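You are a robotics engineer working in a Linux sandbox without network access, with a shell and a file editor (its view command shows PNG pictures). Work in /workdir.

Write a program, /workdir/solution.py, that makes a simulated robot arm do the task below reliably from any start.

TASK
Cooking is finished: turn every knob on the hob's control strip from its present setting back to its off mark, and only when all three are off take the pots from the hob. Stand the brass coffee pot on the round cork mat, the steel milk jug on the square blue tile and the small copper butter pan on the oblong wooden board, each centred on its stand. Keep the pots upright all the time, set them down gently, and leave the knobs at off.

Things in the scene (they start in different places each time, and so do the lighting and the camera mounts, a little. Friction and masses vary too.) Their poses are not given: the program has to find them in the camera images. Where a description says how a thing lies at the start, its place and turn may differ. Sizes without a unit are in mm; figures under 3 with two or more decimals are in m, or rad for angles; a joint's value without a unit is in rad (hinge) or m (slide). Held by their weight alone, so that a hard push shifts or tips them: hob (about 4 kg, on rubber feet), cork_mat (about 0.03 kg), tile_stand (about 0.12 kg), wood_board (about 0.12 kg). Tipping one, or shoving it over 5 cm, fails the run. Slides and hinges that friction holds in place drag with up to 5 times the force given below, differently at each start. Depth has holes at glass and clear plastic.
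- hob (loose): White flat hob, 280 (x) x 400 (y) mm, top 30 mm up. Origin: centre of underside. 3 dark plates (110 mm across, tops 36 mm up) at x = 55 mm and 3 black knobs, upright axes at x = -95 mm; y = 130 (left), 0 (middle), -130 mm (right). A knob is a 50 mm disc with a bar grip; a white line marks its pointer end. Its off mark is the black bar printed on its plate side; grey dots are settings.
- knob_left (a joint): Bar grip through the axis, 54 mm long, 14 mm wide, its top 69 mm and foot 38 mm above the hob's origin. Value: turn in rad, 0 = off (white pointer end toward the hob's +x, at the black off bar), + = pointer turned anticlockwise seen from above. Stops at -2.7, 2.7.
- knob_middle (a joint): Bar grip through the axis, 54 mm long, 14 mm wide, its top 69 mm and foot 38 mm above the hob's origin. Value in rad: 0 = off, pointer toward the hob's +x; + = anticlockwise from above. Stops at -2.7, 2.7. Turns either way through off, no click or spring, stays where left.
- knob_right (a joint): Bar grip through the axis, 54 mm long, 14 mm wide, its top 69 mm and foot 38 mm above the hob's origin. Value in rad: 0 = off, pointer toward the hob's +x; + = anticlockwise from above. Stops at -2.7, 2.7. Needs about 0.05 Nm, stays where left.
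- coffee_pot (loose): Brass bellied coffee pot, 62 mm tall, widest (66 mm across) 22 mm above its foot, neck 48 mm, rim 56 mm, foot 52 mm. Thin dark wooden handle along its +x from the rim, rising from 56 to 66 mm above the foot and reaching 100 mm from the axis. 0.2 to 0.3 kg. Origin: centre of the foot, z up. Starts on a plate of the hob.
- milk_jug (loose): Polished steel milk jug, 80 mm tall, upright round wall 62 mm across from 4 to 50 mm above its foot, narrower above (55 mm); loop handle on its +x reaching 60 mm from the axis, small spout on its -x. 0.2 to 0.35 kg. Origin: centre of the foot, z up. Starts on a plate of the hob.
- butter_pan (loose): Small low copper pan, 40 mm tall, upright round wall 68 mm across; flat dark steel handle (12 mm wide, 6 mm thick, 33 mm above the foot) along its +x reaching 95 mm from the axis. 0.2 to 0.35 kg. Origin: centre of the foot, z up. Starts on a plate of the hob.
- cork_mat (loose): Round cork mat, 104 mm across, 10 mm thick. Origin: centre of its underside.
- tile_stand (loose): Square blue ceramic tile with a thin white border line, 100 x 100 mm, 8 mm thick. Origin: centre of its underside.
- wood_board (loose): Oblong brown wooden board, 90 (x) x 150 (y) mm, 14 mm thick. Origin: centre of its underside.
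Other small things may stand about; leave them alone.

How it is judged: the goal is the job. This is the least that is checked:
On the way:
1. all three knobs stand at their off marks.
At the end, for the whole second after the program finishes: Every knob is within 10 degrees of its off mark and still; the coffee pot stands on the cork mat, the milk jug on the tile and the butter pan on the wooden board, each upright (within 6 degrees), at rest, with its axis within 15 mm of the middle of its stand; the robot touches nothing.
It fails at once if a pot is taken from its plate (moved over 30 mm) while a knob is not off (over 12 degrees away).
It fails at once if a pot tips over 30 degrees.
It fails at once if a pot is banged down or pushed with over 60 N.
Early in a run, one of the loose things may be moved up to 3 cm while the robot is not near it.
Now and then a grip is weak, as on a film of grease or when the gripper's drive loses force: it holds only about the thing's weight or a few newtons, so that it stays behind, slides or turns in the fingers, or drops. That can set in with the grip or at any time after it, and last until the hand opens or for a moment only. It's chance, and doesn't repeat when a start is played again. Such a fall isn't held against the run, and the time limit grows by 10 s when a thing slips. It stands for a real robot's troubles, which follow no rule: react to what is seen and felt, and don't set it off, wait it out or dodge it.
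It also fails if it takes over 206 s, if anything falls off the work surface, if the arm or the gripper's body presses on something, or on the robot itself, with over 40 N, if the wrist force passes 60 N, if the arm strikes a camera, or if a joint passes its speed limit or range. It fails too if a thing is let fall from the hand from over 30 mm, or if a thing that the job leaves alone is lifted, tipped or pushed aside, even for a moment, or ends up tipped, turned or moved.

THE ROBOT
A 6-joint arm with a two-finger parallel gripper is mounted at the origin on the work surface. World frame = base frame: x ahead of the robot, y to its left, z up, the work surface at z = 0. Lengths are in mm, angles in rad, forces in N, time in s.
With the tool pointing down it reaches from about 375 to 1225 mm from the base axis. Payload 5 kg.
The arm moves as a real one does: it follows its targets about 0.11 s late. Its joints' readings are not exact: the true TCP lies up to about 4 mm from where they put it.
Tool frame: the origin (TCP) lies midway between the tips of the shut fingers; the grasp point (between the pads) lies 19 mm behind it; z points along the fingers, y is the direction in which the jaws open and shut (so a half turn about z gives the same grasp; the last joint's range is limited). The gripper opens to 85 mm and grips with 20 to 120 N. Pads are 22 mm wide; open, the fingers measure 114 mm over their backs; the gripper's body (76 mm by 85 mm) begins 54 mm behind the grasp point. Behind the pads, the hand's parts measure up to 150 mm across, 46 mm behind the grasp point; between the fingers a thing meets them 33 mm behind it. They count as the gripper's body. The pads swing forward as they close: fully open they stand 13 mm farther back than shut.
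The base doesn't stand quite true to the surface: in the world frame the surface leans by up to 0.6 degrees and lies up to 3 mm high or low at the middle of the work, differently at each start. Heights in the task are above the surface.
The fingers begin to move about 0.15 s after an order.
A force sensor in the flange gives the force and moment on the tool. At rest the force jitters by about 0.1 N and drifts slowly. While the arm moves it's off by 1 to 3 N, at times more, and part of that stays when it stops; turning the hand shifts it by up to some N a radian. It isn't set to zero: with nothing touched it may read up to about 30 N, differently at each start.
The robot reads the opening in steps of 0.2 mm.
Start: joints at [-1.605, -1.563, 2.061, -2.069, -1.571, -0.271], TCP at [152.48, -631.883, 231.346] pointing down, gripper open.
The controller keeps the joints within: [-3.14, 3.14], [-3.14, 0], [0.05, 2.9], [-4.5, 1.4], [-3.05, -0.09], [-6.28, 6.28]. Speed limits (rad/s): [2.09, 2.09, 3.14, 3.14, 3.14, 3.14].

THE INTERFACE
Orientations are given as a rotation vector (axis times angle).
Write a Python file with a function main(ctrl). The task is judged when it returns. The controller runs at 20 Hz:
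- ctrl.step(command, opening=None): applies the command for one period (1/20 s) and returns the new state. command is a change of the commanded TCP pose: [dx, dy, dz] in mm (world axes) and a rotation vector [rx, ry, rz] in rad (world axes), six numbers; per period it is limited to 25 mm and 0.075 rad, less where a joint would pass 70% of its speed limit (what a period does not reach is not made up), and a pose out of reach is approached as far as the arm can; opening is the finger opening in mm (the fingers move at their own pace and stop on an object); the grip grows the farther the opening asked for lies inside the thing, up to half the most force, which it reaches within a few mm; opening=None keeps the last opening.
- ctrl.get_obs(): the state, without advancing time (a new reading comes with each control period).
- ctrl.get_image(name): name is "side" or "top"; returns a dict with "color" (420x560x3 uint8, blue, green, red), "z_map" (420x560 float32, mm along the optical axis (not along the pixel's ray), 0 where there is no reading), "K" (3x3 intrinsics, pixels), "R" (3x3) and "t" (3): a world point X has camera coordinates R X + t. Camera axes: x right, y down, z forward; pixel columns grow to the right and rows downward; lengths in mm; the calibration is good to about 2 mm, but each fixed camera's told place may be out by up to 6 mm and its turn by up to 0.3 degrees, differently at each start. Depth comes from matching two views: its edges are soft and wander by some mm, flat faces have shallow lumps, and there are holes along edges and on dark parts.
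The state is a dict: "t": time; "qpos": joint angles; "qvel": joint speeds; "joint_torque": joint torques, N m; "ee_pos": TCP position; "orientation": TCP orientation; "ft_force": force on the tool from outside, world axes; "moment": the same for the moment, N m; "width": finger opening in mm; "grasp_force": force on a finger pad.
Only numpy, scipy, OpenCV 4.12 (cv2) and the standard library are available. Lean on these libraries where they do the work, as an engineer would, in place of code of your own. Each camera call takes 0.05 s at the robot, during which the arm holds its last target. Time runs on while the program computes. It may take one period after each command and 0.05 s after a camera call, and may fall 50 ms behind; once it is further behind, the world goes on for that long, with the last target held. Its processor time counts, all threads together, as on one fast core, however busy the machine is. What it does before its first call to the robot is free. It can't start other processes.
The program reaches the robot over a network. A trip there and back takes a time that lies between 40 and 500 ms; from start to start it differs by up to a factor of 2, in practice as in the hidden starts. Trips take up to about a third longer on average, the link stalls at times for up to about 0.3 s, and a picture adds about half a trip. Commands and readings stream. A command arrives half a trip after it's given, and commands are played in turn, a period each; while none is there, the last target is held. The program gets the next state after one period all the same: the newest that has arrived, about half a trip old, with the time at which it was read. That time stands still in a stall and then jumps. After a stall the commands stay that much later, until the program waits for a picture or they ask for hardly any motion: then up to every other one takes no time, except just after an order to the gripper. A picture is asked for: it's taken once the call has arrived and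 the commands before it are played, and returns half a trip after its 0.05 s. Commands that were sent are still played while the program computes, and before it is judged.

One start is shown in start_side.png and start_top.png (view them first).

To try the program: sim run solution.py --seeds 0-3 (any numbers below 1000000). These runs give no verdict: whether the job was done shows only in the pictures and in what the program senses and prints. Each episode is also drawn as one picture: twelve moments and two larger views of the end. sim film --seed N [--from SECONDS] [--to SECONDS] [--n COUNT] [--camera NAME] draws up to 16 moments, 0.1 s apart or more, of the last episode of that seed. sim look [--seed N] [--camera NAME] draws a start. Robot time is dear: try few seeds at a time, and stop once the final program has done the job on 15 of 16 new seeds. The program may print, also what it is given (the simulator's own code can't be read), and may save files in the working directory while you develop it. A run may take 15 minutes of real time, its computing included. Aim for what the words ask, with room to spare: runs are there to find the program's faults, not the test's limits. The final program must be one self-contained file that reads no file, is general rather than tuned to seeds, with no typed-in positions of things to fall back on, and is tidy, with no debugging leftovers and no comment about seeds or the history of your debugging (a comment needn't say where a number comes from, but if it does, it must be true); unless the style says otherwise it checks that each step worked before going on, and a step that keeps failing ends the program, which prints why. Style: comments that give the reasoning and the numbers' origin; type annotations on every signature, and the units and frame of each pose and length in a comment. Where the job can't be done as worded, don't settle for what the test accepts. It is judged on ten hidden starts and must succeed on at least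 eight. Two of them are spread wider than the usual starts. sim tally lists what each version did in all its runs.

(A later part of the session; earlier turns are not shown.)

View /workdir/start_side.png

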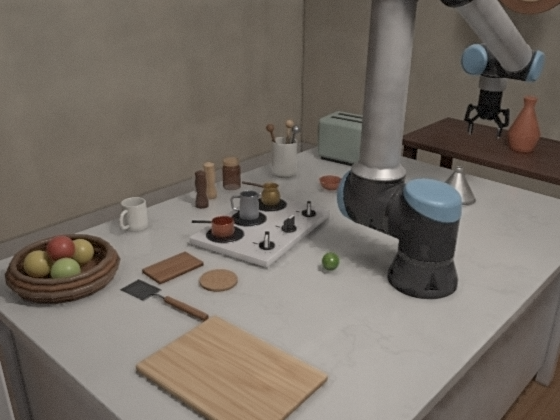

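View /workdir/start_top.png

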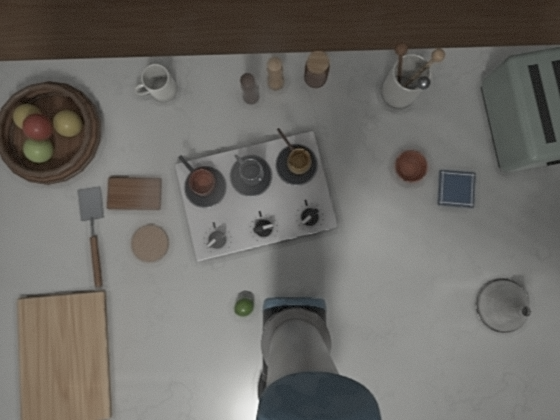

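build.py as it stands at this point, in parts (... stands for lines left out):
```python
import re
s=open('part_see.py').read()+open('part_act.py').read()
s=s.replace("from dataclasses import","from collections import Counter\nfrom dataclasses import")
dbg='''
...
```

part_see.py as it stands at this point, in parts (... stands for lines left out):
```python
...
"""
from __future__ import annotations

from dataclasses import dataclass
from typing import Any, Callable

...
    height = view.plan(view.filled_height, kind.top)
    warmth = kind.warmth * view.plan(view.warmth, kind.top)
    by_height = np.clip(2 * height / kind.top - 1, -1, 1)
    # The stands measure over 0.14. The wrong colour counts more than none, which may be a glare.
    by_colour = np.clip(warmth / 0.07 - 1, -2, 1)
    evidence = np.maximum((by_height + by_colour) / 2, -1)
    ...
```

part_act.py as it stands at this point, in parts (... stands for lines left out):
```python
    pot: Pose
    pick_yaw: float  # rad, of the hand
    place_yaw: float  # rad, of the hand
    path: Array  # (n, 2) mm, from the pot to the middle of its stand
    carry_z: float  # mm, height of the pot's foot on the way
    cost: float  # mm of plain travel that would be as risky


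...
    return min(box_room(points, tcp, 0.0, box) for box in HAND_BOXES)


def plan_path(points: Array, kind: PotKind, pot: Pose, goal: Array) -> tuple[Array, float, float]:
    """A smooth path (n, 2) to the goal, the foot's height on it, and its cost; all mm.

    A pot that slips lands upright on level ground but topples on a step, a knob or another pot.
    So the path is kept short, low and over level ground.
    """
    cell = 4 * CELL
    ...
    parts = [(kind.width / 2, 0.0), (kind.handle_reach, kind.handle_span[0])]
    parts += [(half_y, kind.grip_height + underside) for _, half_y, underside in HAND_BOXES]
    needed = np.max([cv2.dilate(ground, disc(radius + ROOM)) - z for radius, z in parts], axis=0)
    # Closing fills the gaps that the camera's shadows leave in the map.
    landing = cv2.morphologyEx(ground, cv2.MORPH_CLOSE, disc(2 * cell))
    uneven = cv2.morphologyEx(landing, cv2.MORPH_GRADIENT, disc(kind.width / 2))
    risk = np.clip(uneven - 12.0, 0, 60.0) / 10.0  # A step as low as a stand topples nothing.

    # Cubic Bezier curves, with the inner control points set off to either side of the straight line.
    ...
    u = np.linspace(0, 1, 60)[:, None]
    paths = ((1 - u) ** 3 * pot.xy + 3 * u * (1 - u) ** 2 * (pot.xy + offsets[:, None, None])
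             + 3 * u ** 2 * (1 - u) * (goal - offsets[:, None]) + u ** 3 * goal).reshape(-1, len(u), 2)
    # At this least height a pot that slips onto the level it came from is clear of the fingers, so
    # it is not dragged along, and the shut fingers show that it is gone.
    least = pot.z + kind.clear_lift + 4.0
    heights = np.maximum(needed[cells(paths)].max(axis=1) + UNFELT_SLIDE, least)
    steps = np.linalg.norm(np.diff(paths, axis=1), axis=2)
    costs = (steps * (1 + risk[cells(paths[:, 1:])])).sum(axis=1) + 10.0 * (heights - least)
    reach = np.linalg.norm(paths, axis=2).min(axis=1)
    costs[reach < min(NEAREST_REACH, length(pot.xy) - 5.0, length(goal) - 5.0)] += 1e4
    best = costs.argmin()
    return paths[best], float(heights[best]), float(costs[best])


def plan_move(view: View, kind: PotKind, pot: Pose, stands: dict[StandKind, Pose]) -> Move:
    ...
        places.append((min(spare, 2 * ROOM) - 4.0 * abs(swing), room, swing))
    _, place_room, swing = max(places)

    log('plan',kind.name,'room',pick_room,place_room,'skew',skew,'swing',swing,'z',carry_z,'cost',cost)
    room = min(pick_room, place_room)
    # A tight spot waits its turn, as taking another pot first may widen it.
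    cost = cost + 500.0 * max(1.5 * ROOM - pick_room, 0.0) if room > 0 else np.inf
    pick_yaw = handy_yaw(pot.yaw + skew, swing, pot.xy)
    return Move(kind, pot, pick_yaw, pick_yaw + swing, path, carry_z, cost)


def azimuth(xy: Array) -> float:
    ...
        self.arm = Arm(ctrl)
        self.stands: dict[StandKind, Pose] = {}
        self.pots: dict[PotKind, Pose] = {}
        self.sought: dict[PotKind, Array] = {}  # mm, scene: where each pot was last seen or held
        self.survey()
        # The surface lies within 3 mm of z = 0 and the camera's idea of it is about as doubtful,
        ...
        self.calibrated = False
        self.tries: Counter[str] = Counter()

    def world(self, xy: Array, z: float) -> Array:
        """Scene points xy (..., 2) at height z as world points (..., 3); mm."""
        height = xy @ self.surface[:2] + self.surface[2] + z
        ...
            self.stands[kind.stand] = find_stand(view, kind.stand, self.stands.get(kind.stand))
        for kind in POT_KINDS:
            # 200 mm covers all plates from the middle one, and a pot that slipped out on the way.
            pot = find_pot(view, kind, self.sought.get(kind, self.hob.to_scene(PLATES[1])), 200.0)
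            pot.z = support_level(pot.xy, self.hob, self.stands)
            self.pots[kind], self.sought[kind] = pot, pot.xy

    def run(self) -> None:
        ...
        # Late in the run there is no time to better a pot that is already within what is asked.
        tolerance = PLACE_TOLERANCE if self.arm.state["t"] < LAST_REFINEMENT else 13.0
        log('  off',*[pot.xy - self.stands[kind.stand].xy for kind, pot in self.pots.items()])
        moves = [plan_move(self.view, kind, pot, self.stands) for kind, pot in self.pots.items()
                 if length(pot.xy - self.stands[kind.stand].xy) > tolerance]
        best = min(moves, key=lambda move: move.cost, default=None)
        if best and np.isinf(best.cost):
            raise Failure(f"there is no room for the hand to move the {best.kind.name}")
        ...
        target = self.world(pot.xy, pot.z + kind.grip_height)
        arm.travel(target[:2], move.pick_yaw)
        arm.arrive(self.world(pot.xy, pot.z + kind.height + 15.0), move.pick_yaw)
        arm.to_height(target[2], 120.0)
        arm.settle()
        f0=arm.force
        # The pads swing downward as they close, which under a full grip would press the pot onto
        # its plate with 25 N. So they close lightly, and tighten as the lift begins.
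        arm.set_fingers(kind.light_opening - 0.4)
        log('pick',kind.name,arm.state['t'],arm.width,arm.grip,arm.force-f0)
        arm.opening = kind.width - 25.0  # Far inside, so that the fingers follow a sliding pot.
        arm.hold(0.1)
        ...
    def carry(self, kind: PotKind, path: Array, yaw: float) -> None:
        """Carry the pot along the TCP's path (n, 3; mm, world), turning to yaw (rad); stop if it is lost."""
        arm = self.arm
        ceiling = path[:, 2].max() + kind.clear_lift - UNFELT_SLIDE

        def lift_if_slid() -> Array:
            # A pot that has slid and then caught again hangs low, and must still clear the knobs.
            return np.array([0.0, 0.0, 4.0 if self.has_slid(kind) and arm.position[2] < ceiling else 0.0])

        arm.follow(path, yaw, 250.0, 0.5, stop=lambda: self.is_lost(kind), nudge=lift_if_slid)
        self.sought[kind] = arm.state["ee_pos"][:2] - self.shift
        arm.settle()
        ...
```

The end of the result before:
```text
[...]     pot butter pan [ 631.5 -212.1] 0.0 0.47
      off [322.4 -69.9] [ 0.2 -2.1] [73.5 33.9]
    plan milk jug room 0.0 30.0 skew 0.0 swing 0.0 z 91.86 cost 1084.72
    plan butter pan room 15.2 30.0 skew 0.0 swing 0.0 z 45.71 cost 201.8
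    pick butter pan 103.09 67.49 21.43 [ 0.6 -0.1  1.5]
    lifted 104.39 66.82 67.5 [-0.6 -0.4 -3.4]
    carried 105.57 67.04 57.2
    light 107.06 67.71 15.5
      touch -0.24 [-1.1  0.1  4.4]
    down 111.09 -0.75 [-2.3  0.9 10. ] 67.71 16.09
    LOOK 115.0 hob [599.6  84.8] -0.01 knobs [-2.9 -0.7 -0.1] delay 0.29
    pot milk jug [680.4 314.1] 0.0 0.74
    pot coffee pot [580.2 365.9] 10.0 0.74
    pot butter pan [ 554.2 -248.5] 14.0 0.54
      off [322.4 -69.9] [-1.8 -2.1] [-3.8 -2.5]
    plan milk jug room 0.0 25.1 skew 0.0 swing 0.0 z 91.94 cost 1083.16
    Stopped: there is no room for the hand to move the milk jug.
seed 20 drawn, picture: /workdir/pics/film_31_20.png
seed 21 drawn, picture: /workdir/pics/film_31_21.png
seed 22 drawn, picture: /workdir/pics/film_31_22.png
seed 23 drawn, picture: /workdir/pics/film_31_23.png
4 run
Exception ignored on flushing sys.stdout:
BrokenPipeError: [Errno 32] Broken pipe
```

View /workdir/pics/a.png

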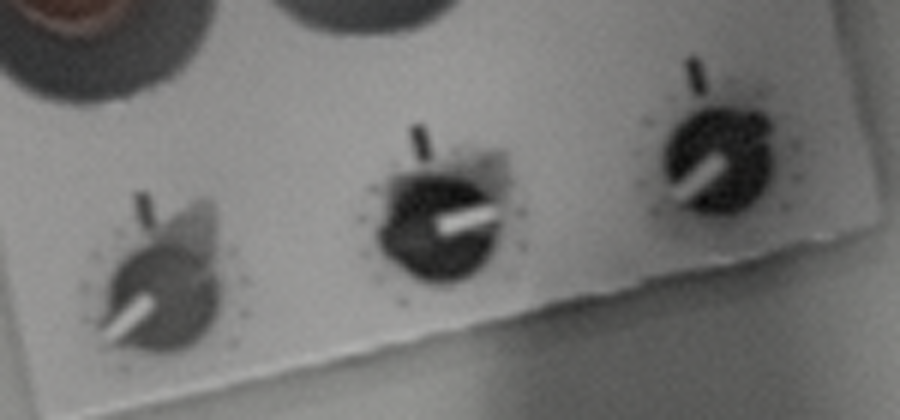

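```bash
cd /workdir; python3 -c "
import cv2,numpy as np
I=[cv2.imread('pics/film_31_%d.png'%i)[675:,:600] for i in (20,21,22,23)]
cv2.imwrite('pics/a.png',cv2.resize(np.vstack([np.hstack(I[:2]),np.hstack(I[2:])]),None,fx=1.5,fy=1.5,interpolation=cv2.INTER_CUBIC))"; sim film --seed 22 --from 88.9 --to 90.4 --n 16 --camera top
```

View /workdir/pics/a.png

```text
picture: /workdir/pics/part_2_22.png
```

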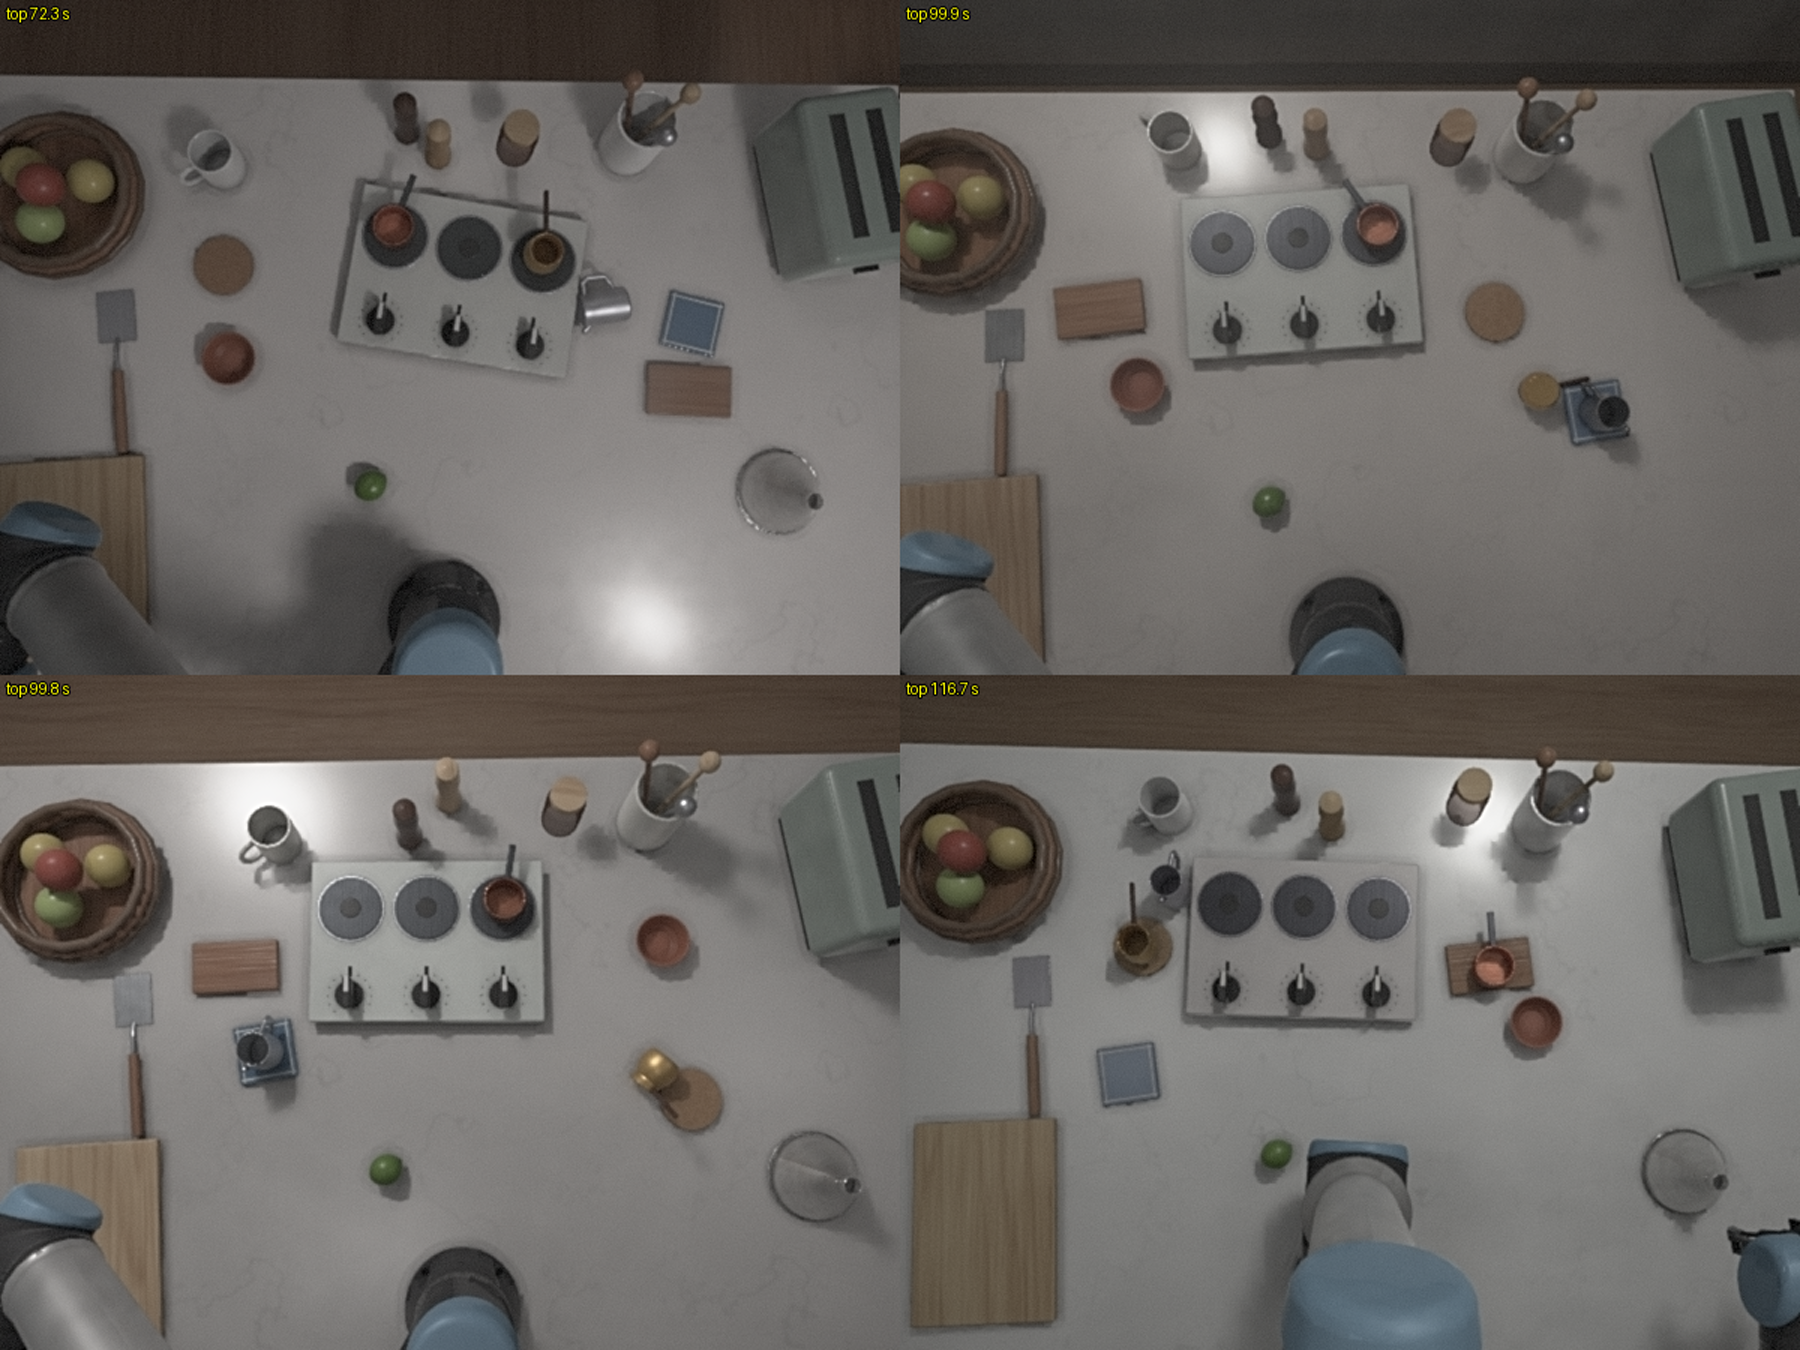

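```bash
cd /workdir; python3 - <<'E'
s=open('part_see.py').read()
s=s.replace("from dataclasses import dataclass","from dataclasses import dataclass, replace").replace("The stands measure over 0.14.","The stands measure 0.14 to 0.2.")
open('part_see.py','w').write(s)
s=open('part_act.py').read()
s=s.replace('''    path: Array  # (n, 2) mm, from the pot to the middle of its stand
    carry_z: float  # mm, height of the pot's foot on the way
''','''    path: Array  # (n, 2) mm, from the pot to the middle of its stand
    carry_z: Array  # (n,) mm, heights of the pot's foot along the path
''')
s=s.replace('''-> tuple[Array, float, float]:
    """A smooth path (n, 2) to the goal, the foot's height on it, and its cost; all mm.

    A pot that slips lands upright on level ground but topples on a step, a knob or another pot.
''','''-> tuple[Array, Array, float]:
    """A smooth path (n, 2) to the goal, the foot's heights (n,) along it, and its cost; all mm.

    A pot that slips mostly lands upright on level ground, but may topple on a step or a knob.
''')
s=s.replace('''    # Closing fills the gaps''','''    # A pot that slips out must also fall clear of the fingers, so that it is not dragged along and
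    # the shut fingers show that it is gone. It comes to rest on nothing higher than a plate.
    floor = np.minimum(cv2.dilate(ground, disc(kind.width / 2)), PLATE_TOP)
    lowest = np.maximum(needed + UNFELT_SLIDE, floor + kind.clear_lift + 4.0)
    # Closing fills the gaps''')
s=s.replace("risk = np.clip(uneven - 12.0, 0, 60.0) / 10.0  # A step as low as a stand topples nothing.","risk = np.clip(uneven - 6.0, 0, 60.0) / 10.0  # Up to 6 mm is the depth's noise, or a plate's edge.")
a=s.index("    # At this least height");b=s.index("    reach = np.linalg.norm(paths")
s=s[:a]+'''    heights = lowest[cells(paths)]
    steps = np.linalg.norm(np.diff(paths, axis=1), axis=2)
    costs = (steps * (1 + risk[cells(paths[:, 1:])])).sum(axis=1) + 10.0 * heights.max(axis=1)
'''+s[b:]
s=s.replace('''    return paths[best], float(heights[best]), float(costs[best])
''','''    # The height changes by at most 1 in 2, and only outside the stretches that need it.
    along = np.concatenate([[0.0], np.cumsum(steps[best])])
    heights[best, 0] = max(heights[best, 0], pot.z + kind.clear_lift + 4.0)
    profile = (heights[best] - 0.5 * np.maximum(np.abs(along[:, None] - along) - ROOM, 0)).max(axis=1)
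    return paths[best], profile, float(costs[best])
''').replace("'z',carry_z,","'z',carry_z[::10],carry_z[-1],")
s=s.replace('''    room = min(pick_room, place_room)
    # A tight spot waits its turn, as taking another pot first may widen it.
    cost = cost + 500.0 * max(1.5 * ROOM - pick_room, 0.0) if room > 0 else np.inf
''','''    # A tight spot waits its turn, as taking another pot first may widen it.
    cost += 500.0 * max(1.5 * ROOM - pick_room, 0.0)
    if min(pick_room, place_room) <= 0:
        cost = np.inf
''')
s=s.replace('''        moves = [plan_move(self.view, kind, pot, self.stands) for kind, pot in self.pots.items()
                 if length(pot.xy - self.stands[kind.stand].xy) > tolerance]
''','''        moves = []
        for kind, pot in self.pots.items():
            if length(pot.xy - self.stands[kind.stand].xy) > tolerance:
                move = plan_move(self.view, kind, pot, self.stands)
                if np.isinf(move.cost):  # Beside the hob or a stand, a higher grip may clear it.
                    higher = replace(kind, grip_height=kind.grip_height + 6.0)
                    move = plan_move(self.view, higher, pot, self.stands)
                moves.append(move)
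''')
s=s.replace("self.sought: dict[PotKind, Array] = {}  # mm, scene: where each pot was last seen or held","self.sought: dict[str, Array] = {}  # mm, scene: where each pot, by name, was last seen or held").replace("self.sought.get(kind,","self.sought.get(kind.name,").replace("self.sought[kind]","self.sought[kind.name]")
s=s.replace('''    def world(self, xy: Array, z: float)''','''    def world(self, xy: Array, z: float | Array)''')
s=s.replace('''        ceiling = path[:, 2].max() + kind.clear_lift - UNFELT_SLIDE
''','''        lifts = iter(np.full(8, (kind.clear_lift - UNFELT_SLIDE) / 8))  # mm a period
''').replace("4.0 if self.has_slid(kind) and arm.position[2] < ceiling else 0.0","next(lifts, 0.0) if self.has_slid(kind) else 0.0")
a=s.index("        arm.to_height(target[2], 120.0)");b=s.index("        log('pick'")
s=s[:a]+'''        arm.to_height(target[2] - 3.0, 120.0)
        arm.settle()
        f0=arm.force
        # The pads swing forward by about 3 mm over the last 10 mm of closing. The hand rises to
        # match, or the first pad to touch would jam the pot on its plate instead of centring it.
        arm.opening = kind.light_opening + 10.0
        arm.hold(0.15)
        for _ in range(13):
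            arm.opening -= 0.8
            arm.step(np.array([0.0, 0.0, 3.0 / 13]))
        arm.hold(0.25)
        # A full grip would press it down with 25 N, so the grip tightens only as the lift begins.
'''+s[b:]
open('part_act.py','w').write(s)
E
python3 build.py; time sim run dev.py --seeds 30-37 > r3.txt; grep -vE "^ *(stand|pot|grip|turned) " r3.txt
```

```text
seed 30: ran (109.42 s, 1.87 s of it while the program computed)
  peaks (forces smoothed over 0.04 s; joint_speed as a share of its limit): {'wrist_N': 19.55, 'joint_speed': 0.49}
  printed:
    RUN 22446120
    LOOK 0.78 hob [522.4  10.7] -0.05 knobs [113.3 -54.1  70.9] delay 0.26
    disturbed 30 0 15394 19972
    feel 10.3 14.0 22.87 [ 2.1 -0.6 -0.3] [ 4.1 -1.7]
    feel 20.14 54.0 55.5 [0.2 2.7 2.7] [ 4.4 -1. ]
    feel 26.6 14.0 14.43 [-0.7  0.4  0.7] [ 4.4 -1. ]
    feel 34.64 14.0 16.21 [ 1.3  1.  -0.5] [ 5.3 -0.4]
    feel 43.54 14.0 16.21 [ 2.   1.3 -0.9] [6.3 0. ]
    LOOK 50.74 hob [522.3  10.8] -0.05 knobs [-0.2  0.4 -0.9] delay 0.33
      off [  59.3 -200.2] [165.3 335.8] [ 35.3 367.8]
    plan milk jug room 30.0 30.0 skew 0.0 swing 0.0 z [90.  90.  90.  90.  75.4 65.8] 66.4 cost 1426.41
    plan coffee pot room 30.0 30.0 skew 0.0 swing 0.0 z [93.  93.  89.4 62.6 62.  70.2] 71.86 cost 1728.28
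    plan butter pan room 18.36 30.0 skew 0.0 swing 0.0 z [ 98.1  89.1  86.8 104.8  91.9  67.5] 56.24 cost 1952.63
    pick milk jug 56.12 62.6 0.0 [ 0.2 -0.2 -0.7]
    lifted 57.52 61.05 33.32 [ 0.6 -0.5 -2.8]
    carried 59.36 61.05 33.31
    light 61.36 61.49 12.6
      touch -0.25 [-1.2  0.1  4.2]
    down 65.41 -0.75 [-3.2 -0.8 13.5] 61.49 13.51
    LOOK 69.38 hob [522.3  10.8] -0.05 knobs [-0.6  0.2 -0.8] delay 0.35
      off [0.4 0.1] [167.3 335.8] [ 35.3 367.8]
    plan coffee pot room 30.0 30.0 skew 0.0 swing 0.0 z [93.  93.  88.8 57.7 57.  69.9] 70.64 cost 1712.14
    plan butter pan room 30.0 30.0 skew 0.0 swing 0.0 z [ 73.   84.9  85.3 102.7  89.2  63.7] 55.2 cost 1909.65
    pick coffee pot 75.67 65.49 3.78 [-0.8 -1.4  0.7]
    lifted 77.07 63.05 65.99 [ 0.4  0.5 -3.1]
    carried 79.47 63.05 66.03
    light 81.5 65.05 12.53
      touch -0.31 [-1.   2.2  6.7]
    down 85.62 -1.0 [-3.6  6.4 20. ] 65.05 13.35
    LOOK 89.04 hob [522.5  10.9] -0.05 knobs [-1.  -0.2 -1.3] delay 0.32
      off [2.4 0.1] [-0.5  1.6] [ 35.3 367.8]
    plan butter pan room 30.0 30.0 skew 0.0 swing 0.0 z [73.  73.  73.  73.  54.4 54.9] 56.1 cost 1582.92
    pick butter pan 94.94 68.38 0.77 [ 0.2 -1.3  1.1]
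    lifted 96.1 66.6 67.23 [ 0.3  0.  -2.7]
    carried 98.45 66.6 67.27
    light 100.15 67.71 13.3
      touch 0.38 [-0.9  1.3  4.5]
    down 103.89 -0.13 [-2.1  3.1 12.6] 67.71 14.17
    LOOK 107.78 hob [522.4  11. ] -0.05 knobs [-0.6  0.2 -1.4] delay 0.33
      off [-1.6 -1.9] [1.5 1.6] [2.  1.3]
    Done: the knobs are off and every pot stands on its stand.
seed 31: ran (116.22 s, 2.08 s of it while the program computed)
  peaks (forces smoothed over 0.04 s; joint_speed as a share of its limit): {'wrist_N': 28.69, 'joint_speed': 0.44}
  printed:
    RUN 22446186
    LOOK 0.99 hob [552.8  51.3] 0.26 knobs [ 104.7 -130.5   45.5] delay 0.33
    disturbed 32 0 13719 19180
    feel 12.37 14.0 22.42 [-2.3  1.   2.4] [-3.7  2.1]
    feel 20.37 54.0 68.15 [-1.2 -1.1  1.5] [-7.2 -4.1]
    feel 27.32 14.0 14.43 [-1.4  0.4  0.9] [-7.4 -4. ]
    feel 36.92 14.0 15.32 [ 2.  -0.9 -1.1] [-6.8 -4.2]
    feel 47.21 14.0 16.87 [ 1.5  1.2 -0.9] [-5.5 -3.5]
    LOOK 54.68 hob [552.7  51.4] 0.26 knobs [0.8 0.5 0.1] delay 0.42
      off [-24.1 381.3] [ 101.9 -124.7] [141.9 283.3]
    plan milk jug room 30.0 30.0 skew 0.0 swing 0.0 z [90.  90.  90.  86.6 65.9 66.2] 66.05 cost 1789.22
    plan coffee pot room 30.0 27.87 skew 0.0 swing 0.0 z [93.  89.5 90.4 90.3 86.7 69.8] 71.18 cost 1331.36
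    plan butter pan room 30.0 30.0 skew 0.0 swing 0.0 z [92.7 68.4 54.5 45.  55.  56.3] 55.97 cost 1616.91
    pick coffee pot 60.24 66.16 1.11 [-1.3  1.8  0.5]
    lifted 61.69 62.83 66.04 [-0.2 -0.  -3.5]
    carried 63.39 62.83 66.08
      ease 63.49 44.94
    light 65.53 65.05 12.06
      touch -0.02 [-2.  -1.2  6.5]
    down 69.62 -0.75 [-7.6 -3.3 22.4] 65.05 12.87
    LOOK 73.71 hob [552.8  51.5] 0.26 knobs [ 0.9 -0.5 -0.2] delay 0.41
      off [-24.1 381.3] [0.7 0.1] [141.9 283.3]
    plan milk jug room 30.0 30.0 skew 0.0 swing 0.0 z [90.  90.  90.  90.  79.8 66.3] 66.83 cost 1801.84
    plan butter pan room 30.0 30.0 skew 0.0 swing 0.0 z [90.4 73.  58.3 41.1 53.7 55.4] 56.14 cost 1592.19
    pick butter pan 80.16 67.49 19.2 [-2.1 -2.3  1.8]
    lifted 81.71 66.6 67.48 [-0.   1.  -4.2]
    carried 84.17 66.6 67.57
    light 85.99 67.71 13.02
      touch 0.73 [-1.2  1.3  9. ]
    down 89.77 0.0 [-3.6  4.  22. ] 67.71 14.37
    LOOK 93.89 hob [552.7  51.3] 0.26 knobs [ 0.5  0.4 -0. ] delay 0.41
      off [-24.1 381.3] [ 0.7 -1.9] [ 1.2 -0.2]
    plan milk jug room 30.0 30.0 skew 0.0 swing 0.0 z [90.  90.  90.  85.  66.1 66.2] 66.24 cost 1714.74
    pick milk jug 100.1 63.05 0.48 [-0.4  0.9  0.4]
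    lifted 101.51 60.16 65.01 [-0.3 -0.1 -2.3]
    carried 104.06 60.16 65.07
    light 106.26 61.49 12.13
      touch 0.64 [-0.6  0.7  4.2]
    down 110.04 -0.0 [-2.2  1.9 13.3] 61.49 12.98
    LOOK 114.5 hob [552.7  51.4] 0.26 knobs [-0.4  0.3  0.3] delay 0.42
      off [ 6.3 -2.2] [-1.3 -1.9] [ 1.2 -0.2]
    Done: the knobs are off and every pot stands on its stand.
seed 32: ran (116.32 s, 1.81 s of it while the program computed)
  peaks (forces smoothed over 0.04 s; joint_speed as a share of its limit): {'wrist_N': 17.69, 'joint_speed': 0.49}
  printed:
    RUN 22446485
    LOOK 0.93 hob [527.2  12.6] 0.08 knobs [105.2 -42.9 126.9] delay 0.31
    disturbed 54 4 15018 20177
    feel 12.6 14.0 26.2 [-1.5 -1.   0.8] [-4.6 -4. ]
    feel 19.55 54.0 73.7 [ 0.9 -1.5  1.2] [  1.9 -11.4]
    feel 26.52 14.0 14.65 [1.2 0.9 0.2] [  2.2 -11.2]
    feel 35.95 14.0 14.87 [1.5 2.3 0.1] [  2.4 -10.9]
    feel 44.78 14.0 15.98 [ 1.6  0.7 -0.7] [  3.4 -10.5]
    LOOK 52.12 hob [527.1  12.7] 0.08 knobs [1.1 1.5 1.6] delay 0.36
      off [ 232.1 -527.2] [ 42.1 510.8] [  32.1 -411.2]
    plan milk jug room 30.0 30.0 skew 0.0 swing 0.0 z [ 90.   90.   98.3 104.4  81.5  59.9] 66.59 cost 2104.98
    plan coffee pot room 30.0 30.0 skew 0.0 swing 0.0 z [93.  93.  93.1 96.9 68.5 71.5] 71.63 cost 2221.28
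    plan butter pan room 30.0 30.0 skew 0.0 swing 0.0 z [97.2 92.4 98.  90.1 74.7 56.1] 55.64 cost 1973.34
    pick butter pan 57.98 69.04 0.67 [-1.2 -0.9  0.2]
    lifted 59.54 66.82 44.09 [-0.8 -0.5 -3.5]
    carried 62.44 66.82 44.1
    light 64.19 67.71 11.51
      touch -1.58 [-1.2 -0.6  5.6]
    down 68.83 -2.25 [-2.9 -0.8 13.8] 67.71 12.42
    LOOK 72.71 hob [527.   12.6] 0.07 knobs [0.4 0.8 2. ] delay 0.35
      off [ 232.1 -527.2] [ 42.1 510.8] [-3.4 -3.7]
    plan milk jug room 30.0 30.0 skew 0.0 swing 0.0 z [ 90.   90.  102.5  87.7  59.5  65.8] 65.88 cost 2080.27
    plan coffee pot room 30.0 30.0 skew 0.0 swing 0.0 z [93.  93.  95.6 95.8 69.4 71.7] 71.91 cost 2216.5
    pick milk jug 78.85 62.16 1.26 [-0.5  2.7  1.5]
    lifted 80.3 59.94 65.01 [ 0.1 -0.1 -3.6]
    carried 83.71 59.94 65.06
    light 85.79 61.49 10.82
      touch -2.93 [-0.1 -0.5  5.9]
    down 91.0 -3.75 [-2.4 -1.6 18.8] 61.49 11.97
    LOOK 94.7 hob [527.   12.6] 0.07 knobs [0.8 1.  1.9] delay 0.42
      off [-0.5 -3.8] [ 42.1 510.8] [-3.4 -3.7]
    plan coffee pot room 30.0 30.0 skew 0.0 swing 0.0 z [93.  93.  93.  93.  90.9 71.2] 72.41 cost 1897.22
    pick coffee pot 100.45 65.49 4.59 [0.1 1.1 0.3]
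    lifted 101.92 62.6 65.96 [-0.  -0.6 -3.9]
    carried 104.88 63.27 50.79
    light 107.19 64.82 11.71
      touch 1.73 [-0.8  1.   4.6]
    down 110.53 1.13 [-2.9  3.1 15.1] 65.05 12.3
    LOOK 114.63 hob [527.1  12.7] 0.07 knobs [0.6 1.4 1.5] delay 0.41
      off [-0.5 -3.8] [2.5 3.5] [-3.4 -3.7]
    Done: the knobs are off and every pot stands on its stand.
seed 33: ran (118.47 s, 1.9 s of it while the program computed)
  peaks (forces smoothed over 0.04 s; joint_speed as a share of its limit): {'wrist_N': 22.54, 'joint_speed': 0.43}
  printed:
    RUN 22446671
    LOOK 0.99 hob [599.1 -62.8] -0.27 knobs [  97.7 -100.   108.7] delay 0.33
    disturbed 21 0 15389 20073
    feel 12.18 14.0 16.65 [ 1.5  0.3 -0.3] [1.3 0.1]
    feel 21.17 54.0 60.38 [-0.7 -2.4  1.7] [ 1.5 -3.1]
    feel 27.94 14.0 14.43 [ 0.  -0.1  0. ] [ 1.5 -3.1]
    feel 37.98 14.0 14.21 [ 1.8 -0.6 -1.1] [ 1.6 -3.2]
    feel 47.58 14.0 15.1 [ 1.5  0.1 -1.1] [ 2.1 -3.2]
    LOOK 55.04 hob [599.  -62.8] -0.27 knobs [-0.4  0.9  0.7] delay 0.42
      off [190.1 230.5] [ 166.1 -393.5] [ 240.1 -335.5]
    plan milk jug room 30.0 30.0 skew 0.0 swing 0.0 z [90.  90.  90.  83.8 58.2 66.8] 65.79 cost 1565.08
    plan coffee pot room 30.0 30.0 skew 0.0 swing 0.0 z [93.  93.  65.9 62.3 62.7 70.4] 71.39 cost 1737.15
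    plan butter pan room 15.87 30.0 skew 0.0 swing 0.0 z [112.9  86.3  97.   96.7  75.7  55.1] 56.18 cost 2069.1
    pick milk jug 61.48 62.16 0.96 [1.7 1.5 0.5]
    lifted 62.85 59.94 65.11 [-0.3 -0.2 -3. ]
    carried 65.06 59.94 65.23
    light 67.11 61.49 10.89
      touch -0.8 [-0.3  1.   4.6]
    down 71.42 -1.37 [-1.   2.7 13.8] 61.49 11.84
    LOOK 75.26 hob [598.9 -62.9] -0.27 knobs [-0.5  1.2  0.6] delay 0.4
      off [-1.4  0.6] [ 168.1 -393.5] [ 240.1 -335.5]
    plan coffee pot room 30.0 30.0 skew 0.0 swing 0.0 z [93.  93.  64.5 57.  57.  71.1] 71.07 cost 1741.04
    plan butter pan room 30.0 30.0 skew 0.0 swing 0.0 z [84.3 84.3 92.2 85.5 67.5 55.4] 56.48 cost 1901.73
    pick coffee pot 81.38 66.38 0.3 [-0.  -0.5 -0.4]
    lifted 82.83 62.83 65.88 [-0.1 -0.1 -3.3]
    carried 85.58 62.83 65.92
    light 87.69 65.05 11.81
      touch -0.36 [-2.1 -0.4  6.2]
    down 91.87 -1.12 [-5.7 -2.3 17.1] 65.05 12.61
    LOOK 95.68 hob [598.9 -62.8] -0.27 knobs [-0.3  1.   0.9] delay 0.31
      off [-1.4  0.6] [-1.  -3.9] [ 240.1 -335.5]
    plan butter pan room 30.0 30.0 skew 0.0 swing 0.0 z [73.  73.  73.  71.4 49.1 57.5] 58.1 cost 1746.72
    pick butter pan 101.92 68.82 1.0 [0.3 1.4 0.7]
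    lifted 103.49 66.38 67.33 [-0.1 -1.2 -3.4]
    carried 106.72 66.38 67.42
    light 108.51 67.71 12.09
      touch -0.71 [-1.4 -0.5  4.8]
    down 112.74 -1.37 [-4.5 -1.  21.5] 67.71 13.29
    LOOK 116.78 hob [599.  -62.9] -0.27 knobs [-0.6  1.3  0.8] delay 0.41
      off [-1.4  0.6] [-3.  -3.9] [-0.9 -3.6]
    Done: the knobs are off and every pot stands on its stand.
seed 34: ran (108.68 s, 1.87 s of it while the program computed)
  peaks (forces smoothed over 0.04 s; joint_speed as a share of its limit): {'wrist_N': 22.27, 'joint_speed': 0.47}
  printed:
    RUN 22679594
    LOOK 0.64 hob [549.7 100.7] 0.14 knobs [ 86.  -60.  121.3] delay 0.21
    disturbed 37 0 14140 19099
    feel 11.04 14.0 19.54 [1.  1.8 0.5] [2.1 1.8]
    feel 21.59 54.0 56.61 [ 0.4 -1.3  0.5] [3.  0.7]
    feel 27.93 14.0 14.43 [-0.2  0.1 -0.1] [3.  0.7]
    feel 36.63 14.0 15.54 [ 1.1  1.  -1. ] [3.6 1.2]
    feel 44.98 14.0 15.76 [ 1.4 -0.1 -1.1] [4.5 1.3]
    LOOK 51.31 hob [549.8 100.6] 0.14 knobs [-1.5 -2.8 -0.6] delay 0.23
      off [ 72.2 228.3] [ 154.2 -191.7] [ 72.2 552.3]
    plan milk jug room 30.0 30.0 skew 0.0 swing 0.0 z [90.  90.  90.  74.  66.9 67.5] 67.53 cost 1522.87
    plan coffee pot room 30.0 30.0 skew 0.0 swing 0.0 z [93.  92.9 93.  93.  72.9 70.3] 72.11 cost 1564.64
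    plan butter pan room 26.38 30.0 skew 0.0 swing 0.0 z [93.6 97.1 96.4 56.8 42.1 53.8] 55.51 cost 2394.9
    pick milk jug 57.32 61.49 15.83 [-2.6  1.1  2.5]
    lifted 58.82 60.16 65.06 [ 0.6 -0.2 -3.7]
    carried 60.75 60.16 65.11
    light 62.76 61.49 11.48
      touch -0.71 [-0.4  0.2  4.3]
    down 66.82 -1.12 [-1.9  0.8 12.4] 61.49 12.24
    LOOK 70.6 hob [549.9 100.4] 0.14 knobs [-1.2 -2.  -0.6] delay 0.26
      off [ 2.8 -1.6] [ 154.2 -191.7] [ 72.2 552.3]
    plan coffee pot room 30.0 30.0 skew 0.0 swing 0.0 z [93.  93.  93.  93.  72.8 70.5] 71.37 cost 1559.77
    plan butter pan room 30.0 30.0 skew 0.0 swing 0.0 z [84.4 73.  73.  74.9 74.7 73.9] 56.13 cost 1947.66
    pick coffee pot 77.12 67.93 0.75 [-0.8  1.1 -0.4]
    lifted 78.62 62.83 65.88 [-0.3  0.2 -2.8]
    carried 80.48 62.38 66.89
    light 82.57 64.82 10.78
      touch 6.99 [-2.7 -2.  14. ]
    down 84.43 4.38 [-4.2 -3.1 23.6] 65.05 12.35
    LOOK 87.62 hob [549.9 100.6] 0.14 knobs [-1.9 -2.4 -0.6] delay 0.23
      off [ 0.8 -1.6] [-1.7 -2.7] [ 70.2 552.3]
    plan butter pan room 30.0 30.0 skew 0.0 swing 0.0 z [73.  73.  73.  76.5 76.4 73.3] 56.1 cost 1971.25
    pick butter pan 93.24 67.49 18.55 [-1.8  1.5  1.3]
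    lifted 94.38 66.6 67.32 [-0.7  0.1 -3.3]
    carried 97.69 66.6 67.38
    light 99.33 67.71 12.4
      touch -1.01 [-0.6  0.5  5.6]
    down 103.59 -1.5 [-1.6  1.3 12.1] 67.71 13.17
    LOOK 107.02 hob [549.9 100.5] 0.14 knobs [-1.5 -3.  -0.8] delay 0.26
      off [ 0.8 -1.6] [ 0.3 -4.7] [ 4.4 -0.7]
    Done: the knobs are off and every pot stands on its stand.
seed 35: ran (127.47 s, 2.3 s of it while the program computed)
  peaks (forces smoothed over 0.04 s; joint_speed as a share of its limit): {'wrist_N': 19.64, 'joint_speed': 0.45}
  printed:
    RUN 22686988
    LOOK 0.75 hob [529.6 102.7] 0.34 knobs [  48.8 -132.7   83.6] delay 0.25
    disturbed 29 0 14422 20285
    feel 11.7 14.0 15.54 [ 1.2  0.5 -0.1] [0.8 0.2]
    feel 20.11 54.0 60.61 [ 0.1 -1.3  0.8] [ 1.5 -3. ]
    feel 26.47 14.0 14.87 [-1.2 -0.4  0.8] [ 1.1 -3.1]
    feel 35.92 14.0 14.87 [ 1.1 -0.8 -0.7] [ 1.5 -3.3]
    feel 44.86 14.0 14.43 [ 2.3 -1.2 -1.1] [ 1.7 -3.4]
    LOOK 50.62 hob [529.5 102.7] 0.34 knobs [-1.3 -0.4  0.3] delay 0.27
      off [ 21.5 687. ] [ 227.5 -307. ] [ 113.5 -459. ]
    plan milk jug room 30.0 30.0 skew 0.0 swing 0.0 z [ 90.  105.   92.3  87.3  54.   55.3] 67.02 cost 2328.81
    plan coffee pot room 24.04 30.0 skew 0.0 swing 0.0 z [195.7 206.1 233.3 271.1 313.7 355.9] 374.72 cost 4596.24
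    plan butter pan room 30.0 30.0 skew 0.0 swing 0.0 z [ 79.3  85.1 103.1 109.2 114.6 113.8] 56.3 cost 2355.33
    pick milk jug 55.93 61.94 1.17 [-0.4  2.2  0.1]
    lifted 57.31 59.94 65.07 [-1.   0.8 -3. ]
    carried 61.32 59.94 65.14
    light 63.33 61.49 10.41
      touch 1.49 [-0.7  1.3  5.8]
    down 66.62 0.88 [-1.   2.3 12.7] 61.49 11.19
    LOOK 70.14 hob [529.5 102.6] 0.34 knobs [-1.2 -0.6  0.4] delay 0.29
      off [ 6.3 -4.9] [ 227.5 -307. ] [ 111.5 -459. ]
    plan milk jug room 30.0 30.0 skew 0.0 swing 0.0 z [62.2 62.2 62.2 62.2 62.2 62.2] 62.17 cost 630.82
    plan coffee pot room 30.0 30.0 skew 0.0 swing 0.0 z [93.  93.  93.  91.3 82.3 70. ] 70.7 cost 1748.94
    plan butter pan room 30.0 30.0 skew 0.0 swing 0.0 z [ 78.4 103.5 106.8  87.6  73.   56.2] 56.57 cost 2127.26
    pick milk jug 75.08 61.94 0.59 [ 0.3 -0.2 -0.8]
    lifted 76.42 60.61 44.37 [ 0.5  0.5 -2.9]
    carried 77.02 60.61 44.37
    light 78.9 61.49 11.04
      touch -0.08 [-1.1  1.4  5.6]
    down 82.83 -0.62 [-1.9  2.5 13.4] 61.49 11.86
    LOOK 86.34 hob [529.5 102.6] 0.34 knobs [-0.9 -0.3  0.4] delay 0.28
      off [-2.3 -0.4] [ 225.5 -307. ] [ 111.5 -459. ]
    plan coffee pot room 30.0 30.0 skew 0.0 swing 0.0 z [93.  93.  93.  90.  70.3 71.6] 72.76 cost 1733.67
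    plan butter pan room 30.0 30.0 skew 0.0 swing 0.0 z [ 77.7 103.  107.2  88.   73.   56.4] 56.56 cost 2123.48
    pick coffee pot 92.53 64.82 12.49 [-0.5 -1.   3.9]
    lifted 93.88 62.6 65.88 [ 0.4  0.5 -1.9]
    carried 96.31 62.6 65.96
    light 98.53 65.05 11.78
      touch -1.16 [-1.5 -1.   5. ]
    down 102.93 -1.88 [-5.7 -4.  20. ] 65.05 12.56
    LOOK 106.22 hob [529.4 102.6] 0.34 knobs [-1.1 -0.7  0.1] delay 0.29
      off [-2.3 -0.4] [ 0.3 -2.6] [ 111.5 -459. ]
    plan butter pan room 30.0 30.0 skew 0.0 swing 0.0 z [73.  73.  73.  73.  72.7 64.8] 72.49 cost 1666.67
    pick butter pan 111.97 68.15 1.44 [-1.4  3.2  2.3]
    lifted 113.17 66.6 57.83 [ 0.4  0.4 -2.9]
    carried 115.98 66.6 57.82
    light 117.83 67.71 11.68
      touch -1.3 [-1.  -0.8  5.2]
    down 122.23 -1.88 [-2.5 -1.5 12.9] 67.71 12.54
    LOOK 125.79 hob [529.4 102.6] 0.34 knobs [-0.8 -0.9  0.3] delay 0.29
      off [-2.3  1.6] [ 2.3 -2.6] [-3.2 -5.8]
    Done: the knobs are off and every pot stands on its stand.
seed 36: ran (120.28 s, 2.03 s of it while the program computed)
  peaks (forces smoothed over 0.04 s; joint_speed as a share of its limit): {'wrist_N': 19.41, 'joint_speed': 0.43}
  printed:
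    RUN 22688508
    LOOK 0.96 hob [584.8 -69.8] 0.17 knobs [ 99.3 -80.6  83. ] delay 0.32
    disturbed 28 6 15666 19550
    feel 11.75 14.0 21.98 [ 2.   0.6 -0.1] [4.  0.2]
    feel 22.04 54.0 55.06 [-0.5  1.5  1.7] [4.  0.7]
    feel 28.52 14.0 17.98 [-1.4 -0.1  0.5] [2.  0.6]
    feel 37.64 14.0 18.43 [ 1.8  0.9 -0.4] [4.1 1.4]
    feel 47.38 14.0 15.32 [ 1.4  0.7 -0.5] [4.7 1.6]
    LOOK 54.92 hob [584.9 -69.6] 0.17 knobs [2.8 1.1 2.2] delay 0.36
      off [213.  283.5] [ 239.  -342.5] [ 179.  -448.5]
    plan milk jug room 30.0 30.0 skew 0.0 swing 0.0 z [90.  90.  90.  89.2 86.6 70.8] 66.7 cost 1731.81
    plan coffee pot room 20.25 30.0 skew 0.0 swing 0.0 z [93.  93.  57.  57.  63.4 70.5] 71.15 cost 1802.63
    plan butter pan room 30.0 30.0 skew 0.0 swing 0.0 z [ 91.7 123.1 130.7 112.7  85.7  65.7] 55.59 cost 2323.82
    pick milk jug 61.39 63.05 0.13 [-0.2 -0.3 -0.5]
    lifted 62.76 60.16 65.24 [ 0.1  0.8 -3.6]
    carried 65.42 60.16 65.29
    light 67.62 61.49 11.78
      touch -1.29 [-0.7  0.6  5. ]
    down 72.18 -2.0 [-2.   2.6 18.3] 61.49 12.96
    LOOK 75.95 hob [584.8 -69.6] 0.17 knobs [2.1 0.5 2.2] delay 0.36
      off [3.7 3.8] [ 237.  -342.5] [ 179.  -448.5]
    plan coffee pot room 30.0 30.0 skew 0.0 swing 0.0 z [93.  93.  90.8 57.  65.3 63.3] 71.82 cost 1804.06
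    plan butter pan room 30.0 30.0 skew 0.0 swing 0.0 z [ 73.   73.   73.  102.3  96.7  64.8] 56.55 cost 1963.55
    pick coffee pot 82.22 66.16 0.71 [ 0.1  1.5 -1.3]
    lifted 83.67 62.83 65.92 [ 0.1  0.1 -3.2]
    carried 86.67 62.83 65.95
    light 88.92 65.05 12.19
      touch -1.14 [-0.7 -0.5  4.8]
    down 93.45 -2.0 [-4.5 -3.  20.8] 65.05 13.01
    LOOK 97.26 hob [584.8 -69.7] 0.17 knobs [2.7 1.  3. ] delay 0.48
      off [ 3.7 -0.2] [-0.9 -0.6] [ 179.  -450.5]
    plan butter pan room 30.0 30.0 skew 0.0 swing 0.0 z [73.  73.  73.  73.  73.  54.9] 56.34 cost 1716.2
    pick butter pan 103.67 69.71 0.0 [-0.1 -0.1  0.1]
    lifted 104.94 66.6 67.33 [-0.1  0.2 -2.8]
    carried 107.91 66.6 67.36
    light 109.81 67.71 12.88
      touch -1.3 [-0.7 -0.7  4. ]
    down 114.46 -2.0 [-3.2 -1.  18.2] 67.71 13.89
    LOOK 118.52 hob [584.8 -69.7] 0.17 knobs [2.8 1.2 3.2] delay 0.34
      off [3.7 3.8] [-0.9 -0.6] [-1.5 -0.5]
    Done: the knobs are off and every pot stands on its stand.
seed 37: ran (107.44 s, 2.12 s of it while the program computed)
  peaks (forces smoothed over 0.04 s; joint_speed as a share of its limit): {'wrist_N': 18.19, 'joint_speed': 0.47}
  printed:
    RUN 22694969
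    LOOK 0.62 hob [551.9 -59.4] 0.24 knobs [ 69.4 -90.7 130.1] delay 0.21
    disturbed 55 13 15424 19780
    feel 9.16 14.0 20.87 [-1.2 -1.3  0.6] [-2.  -2.8]
    feel 17.71 54.0 57.94 [-1.4  0.8  1.5] [-3.6 -1.6]
    feel 23.96 14.0 14.43 [-0.1 -0.1 -0.2] [-3.6 -1.6]
    feel 33.08 14.0 15.98 [ 2.   0.7 -0.3] [-2.7 -1.4]
    feel 41.44 14.0 15.76 [ 1.8 -0.4 -0.6] [-1.8 -1.5]
    LOOK 47.95 hob [551.8 -59.5] 0.24 knobs [2.8 2.2 3.4] delay 0.25
      off [275.4 175.7] [ 79.4 471.7] [ 167.4 -312.3]
    plan milk jug room 30.0 30.0 skew 0.0 swing 0.0 z [90.  85.1 71.9 59.  67.6 65.4] 66.41 cost 1652.13
    plan coffee pot room 30.0 30.0 skew 0.0 swing 0.0 z [93.  93.  98.3 97.2 93.  79.3] 71.27 cost 2152.05
    plan butter pan room 22.64 30.0 skew 0.0 swing 0.0 z [102.1  99.4 102.6  98.   77.6  54.5] 54.66 cost 1925.57
    pick milk jug 54.46 64.38 1.3 [-1.   2.5  1.5]
    lifted 55.96 60.16 64.99 [-0.8  0.  -2.5]
    carried 58.53 60.16 65.04
    light 60.52 61.49 12.06
      touch -0.63 [-0.2  0.5  4.8]
    down 64.57 -1.12 [-1.8  3.1 17.1] 61.49 13.04
    LOOK 67.91 hob [551.8 -59.4] 0.24 knobs [2.5 2.  3.6] delay 0.31
      off [ 1. -3.] [ 77.4 473.7] [ 167.4 -314.3]
    plan coffee pot room 30.0 30.0 skew 0.0 swing 0.0 z [93.  93.  93.  93.  92.5 69.7] 71.37 cost 1920.16
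    plan butter pan room 30.0 30.0 skew 0.0 swing 0.0 z [ 86.7  96.1 103.4 103.7  85.7  62.4] 54.75 cost 1989.63
    pick coffee pot 73.83 65.49 5.32 [ 0.2 -0.8 -0.2]
    lifted 75.16 62.83 65.81 [ 0.1  0.4 -1.9]
    carried 78.03 62.83 65.84
    light 80.12 65.05 11.92
      touch 0.74 [-1.8  1.3  5.3]
    down 83.67 0.25 [-3.6  4.  15.4] 65.05 12.61
    LOOK 87.15 hob [551.8 -59.5] 0.24 knobs [3.2 2.5 4.5] delay 0.26
      off [-1. -3.] [ 3.1 -0.5] [ 165.4 -312.3]
    plan butter pan room 30.0 30.0 skew 0.0 swing 0.0 z [73.  73.  73.  73.  59.7 54.4] 56.37 cost 1564.94
    pick butter pan 92.94 68.15 2.27 [0.3 2.4 1.1]
    lifted 94.13 66.6 67.26 [ 0.3 -0.6 -2.6]
    carried 96.49 66.6 67.28
    light 98.15 67.71 12.13
      touch -0.62 [-1.1 -0.2  5.7]
    down 102.3 -1.25 [-4.2 -0.8 19.5] 67.71 13.49
    LOOK 105.87 hob [551.8 -59.5] 0.24 knobs [3.1 2.5 3.8] delay 0.25
      off [ 1. -1.] [ 3.1 -0.5] [-2.  -5.7]
    Done: the knobs are off and every pot stands on its stand.
seed 30 drawn, picture: /workdir/pics/film_39_30.png
seed 31 drawn, picture: /workdir/pics/film_39_31.png
seed 32 drawn, picture: /workdir/pics/film_39_32.png
seed 33 drawn, picture: /workdir/pics/film_39_33.png
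seed 34 drawn, picture: /workdir/pics/film_39_34.png
seed 35 drawn, picture: /workdir/pics/film_39_35.png
seed 36 drawn, picture: /workdir/pics/film_39_36.png
seed 37 drawn, picture: /workdir/pics/film_39_37.png
8 run

real	7m46.049s
user	0m0.049s
sys	0m0.016s
```

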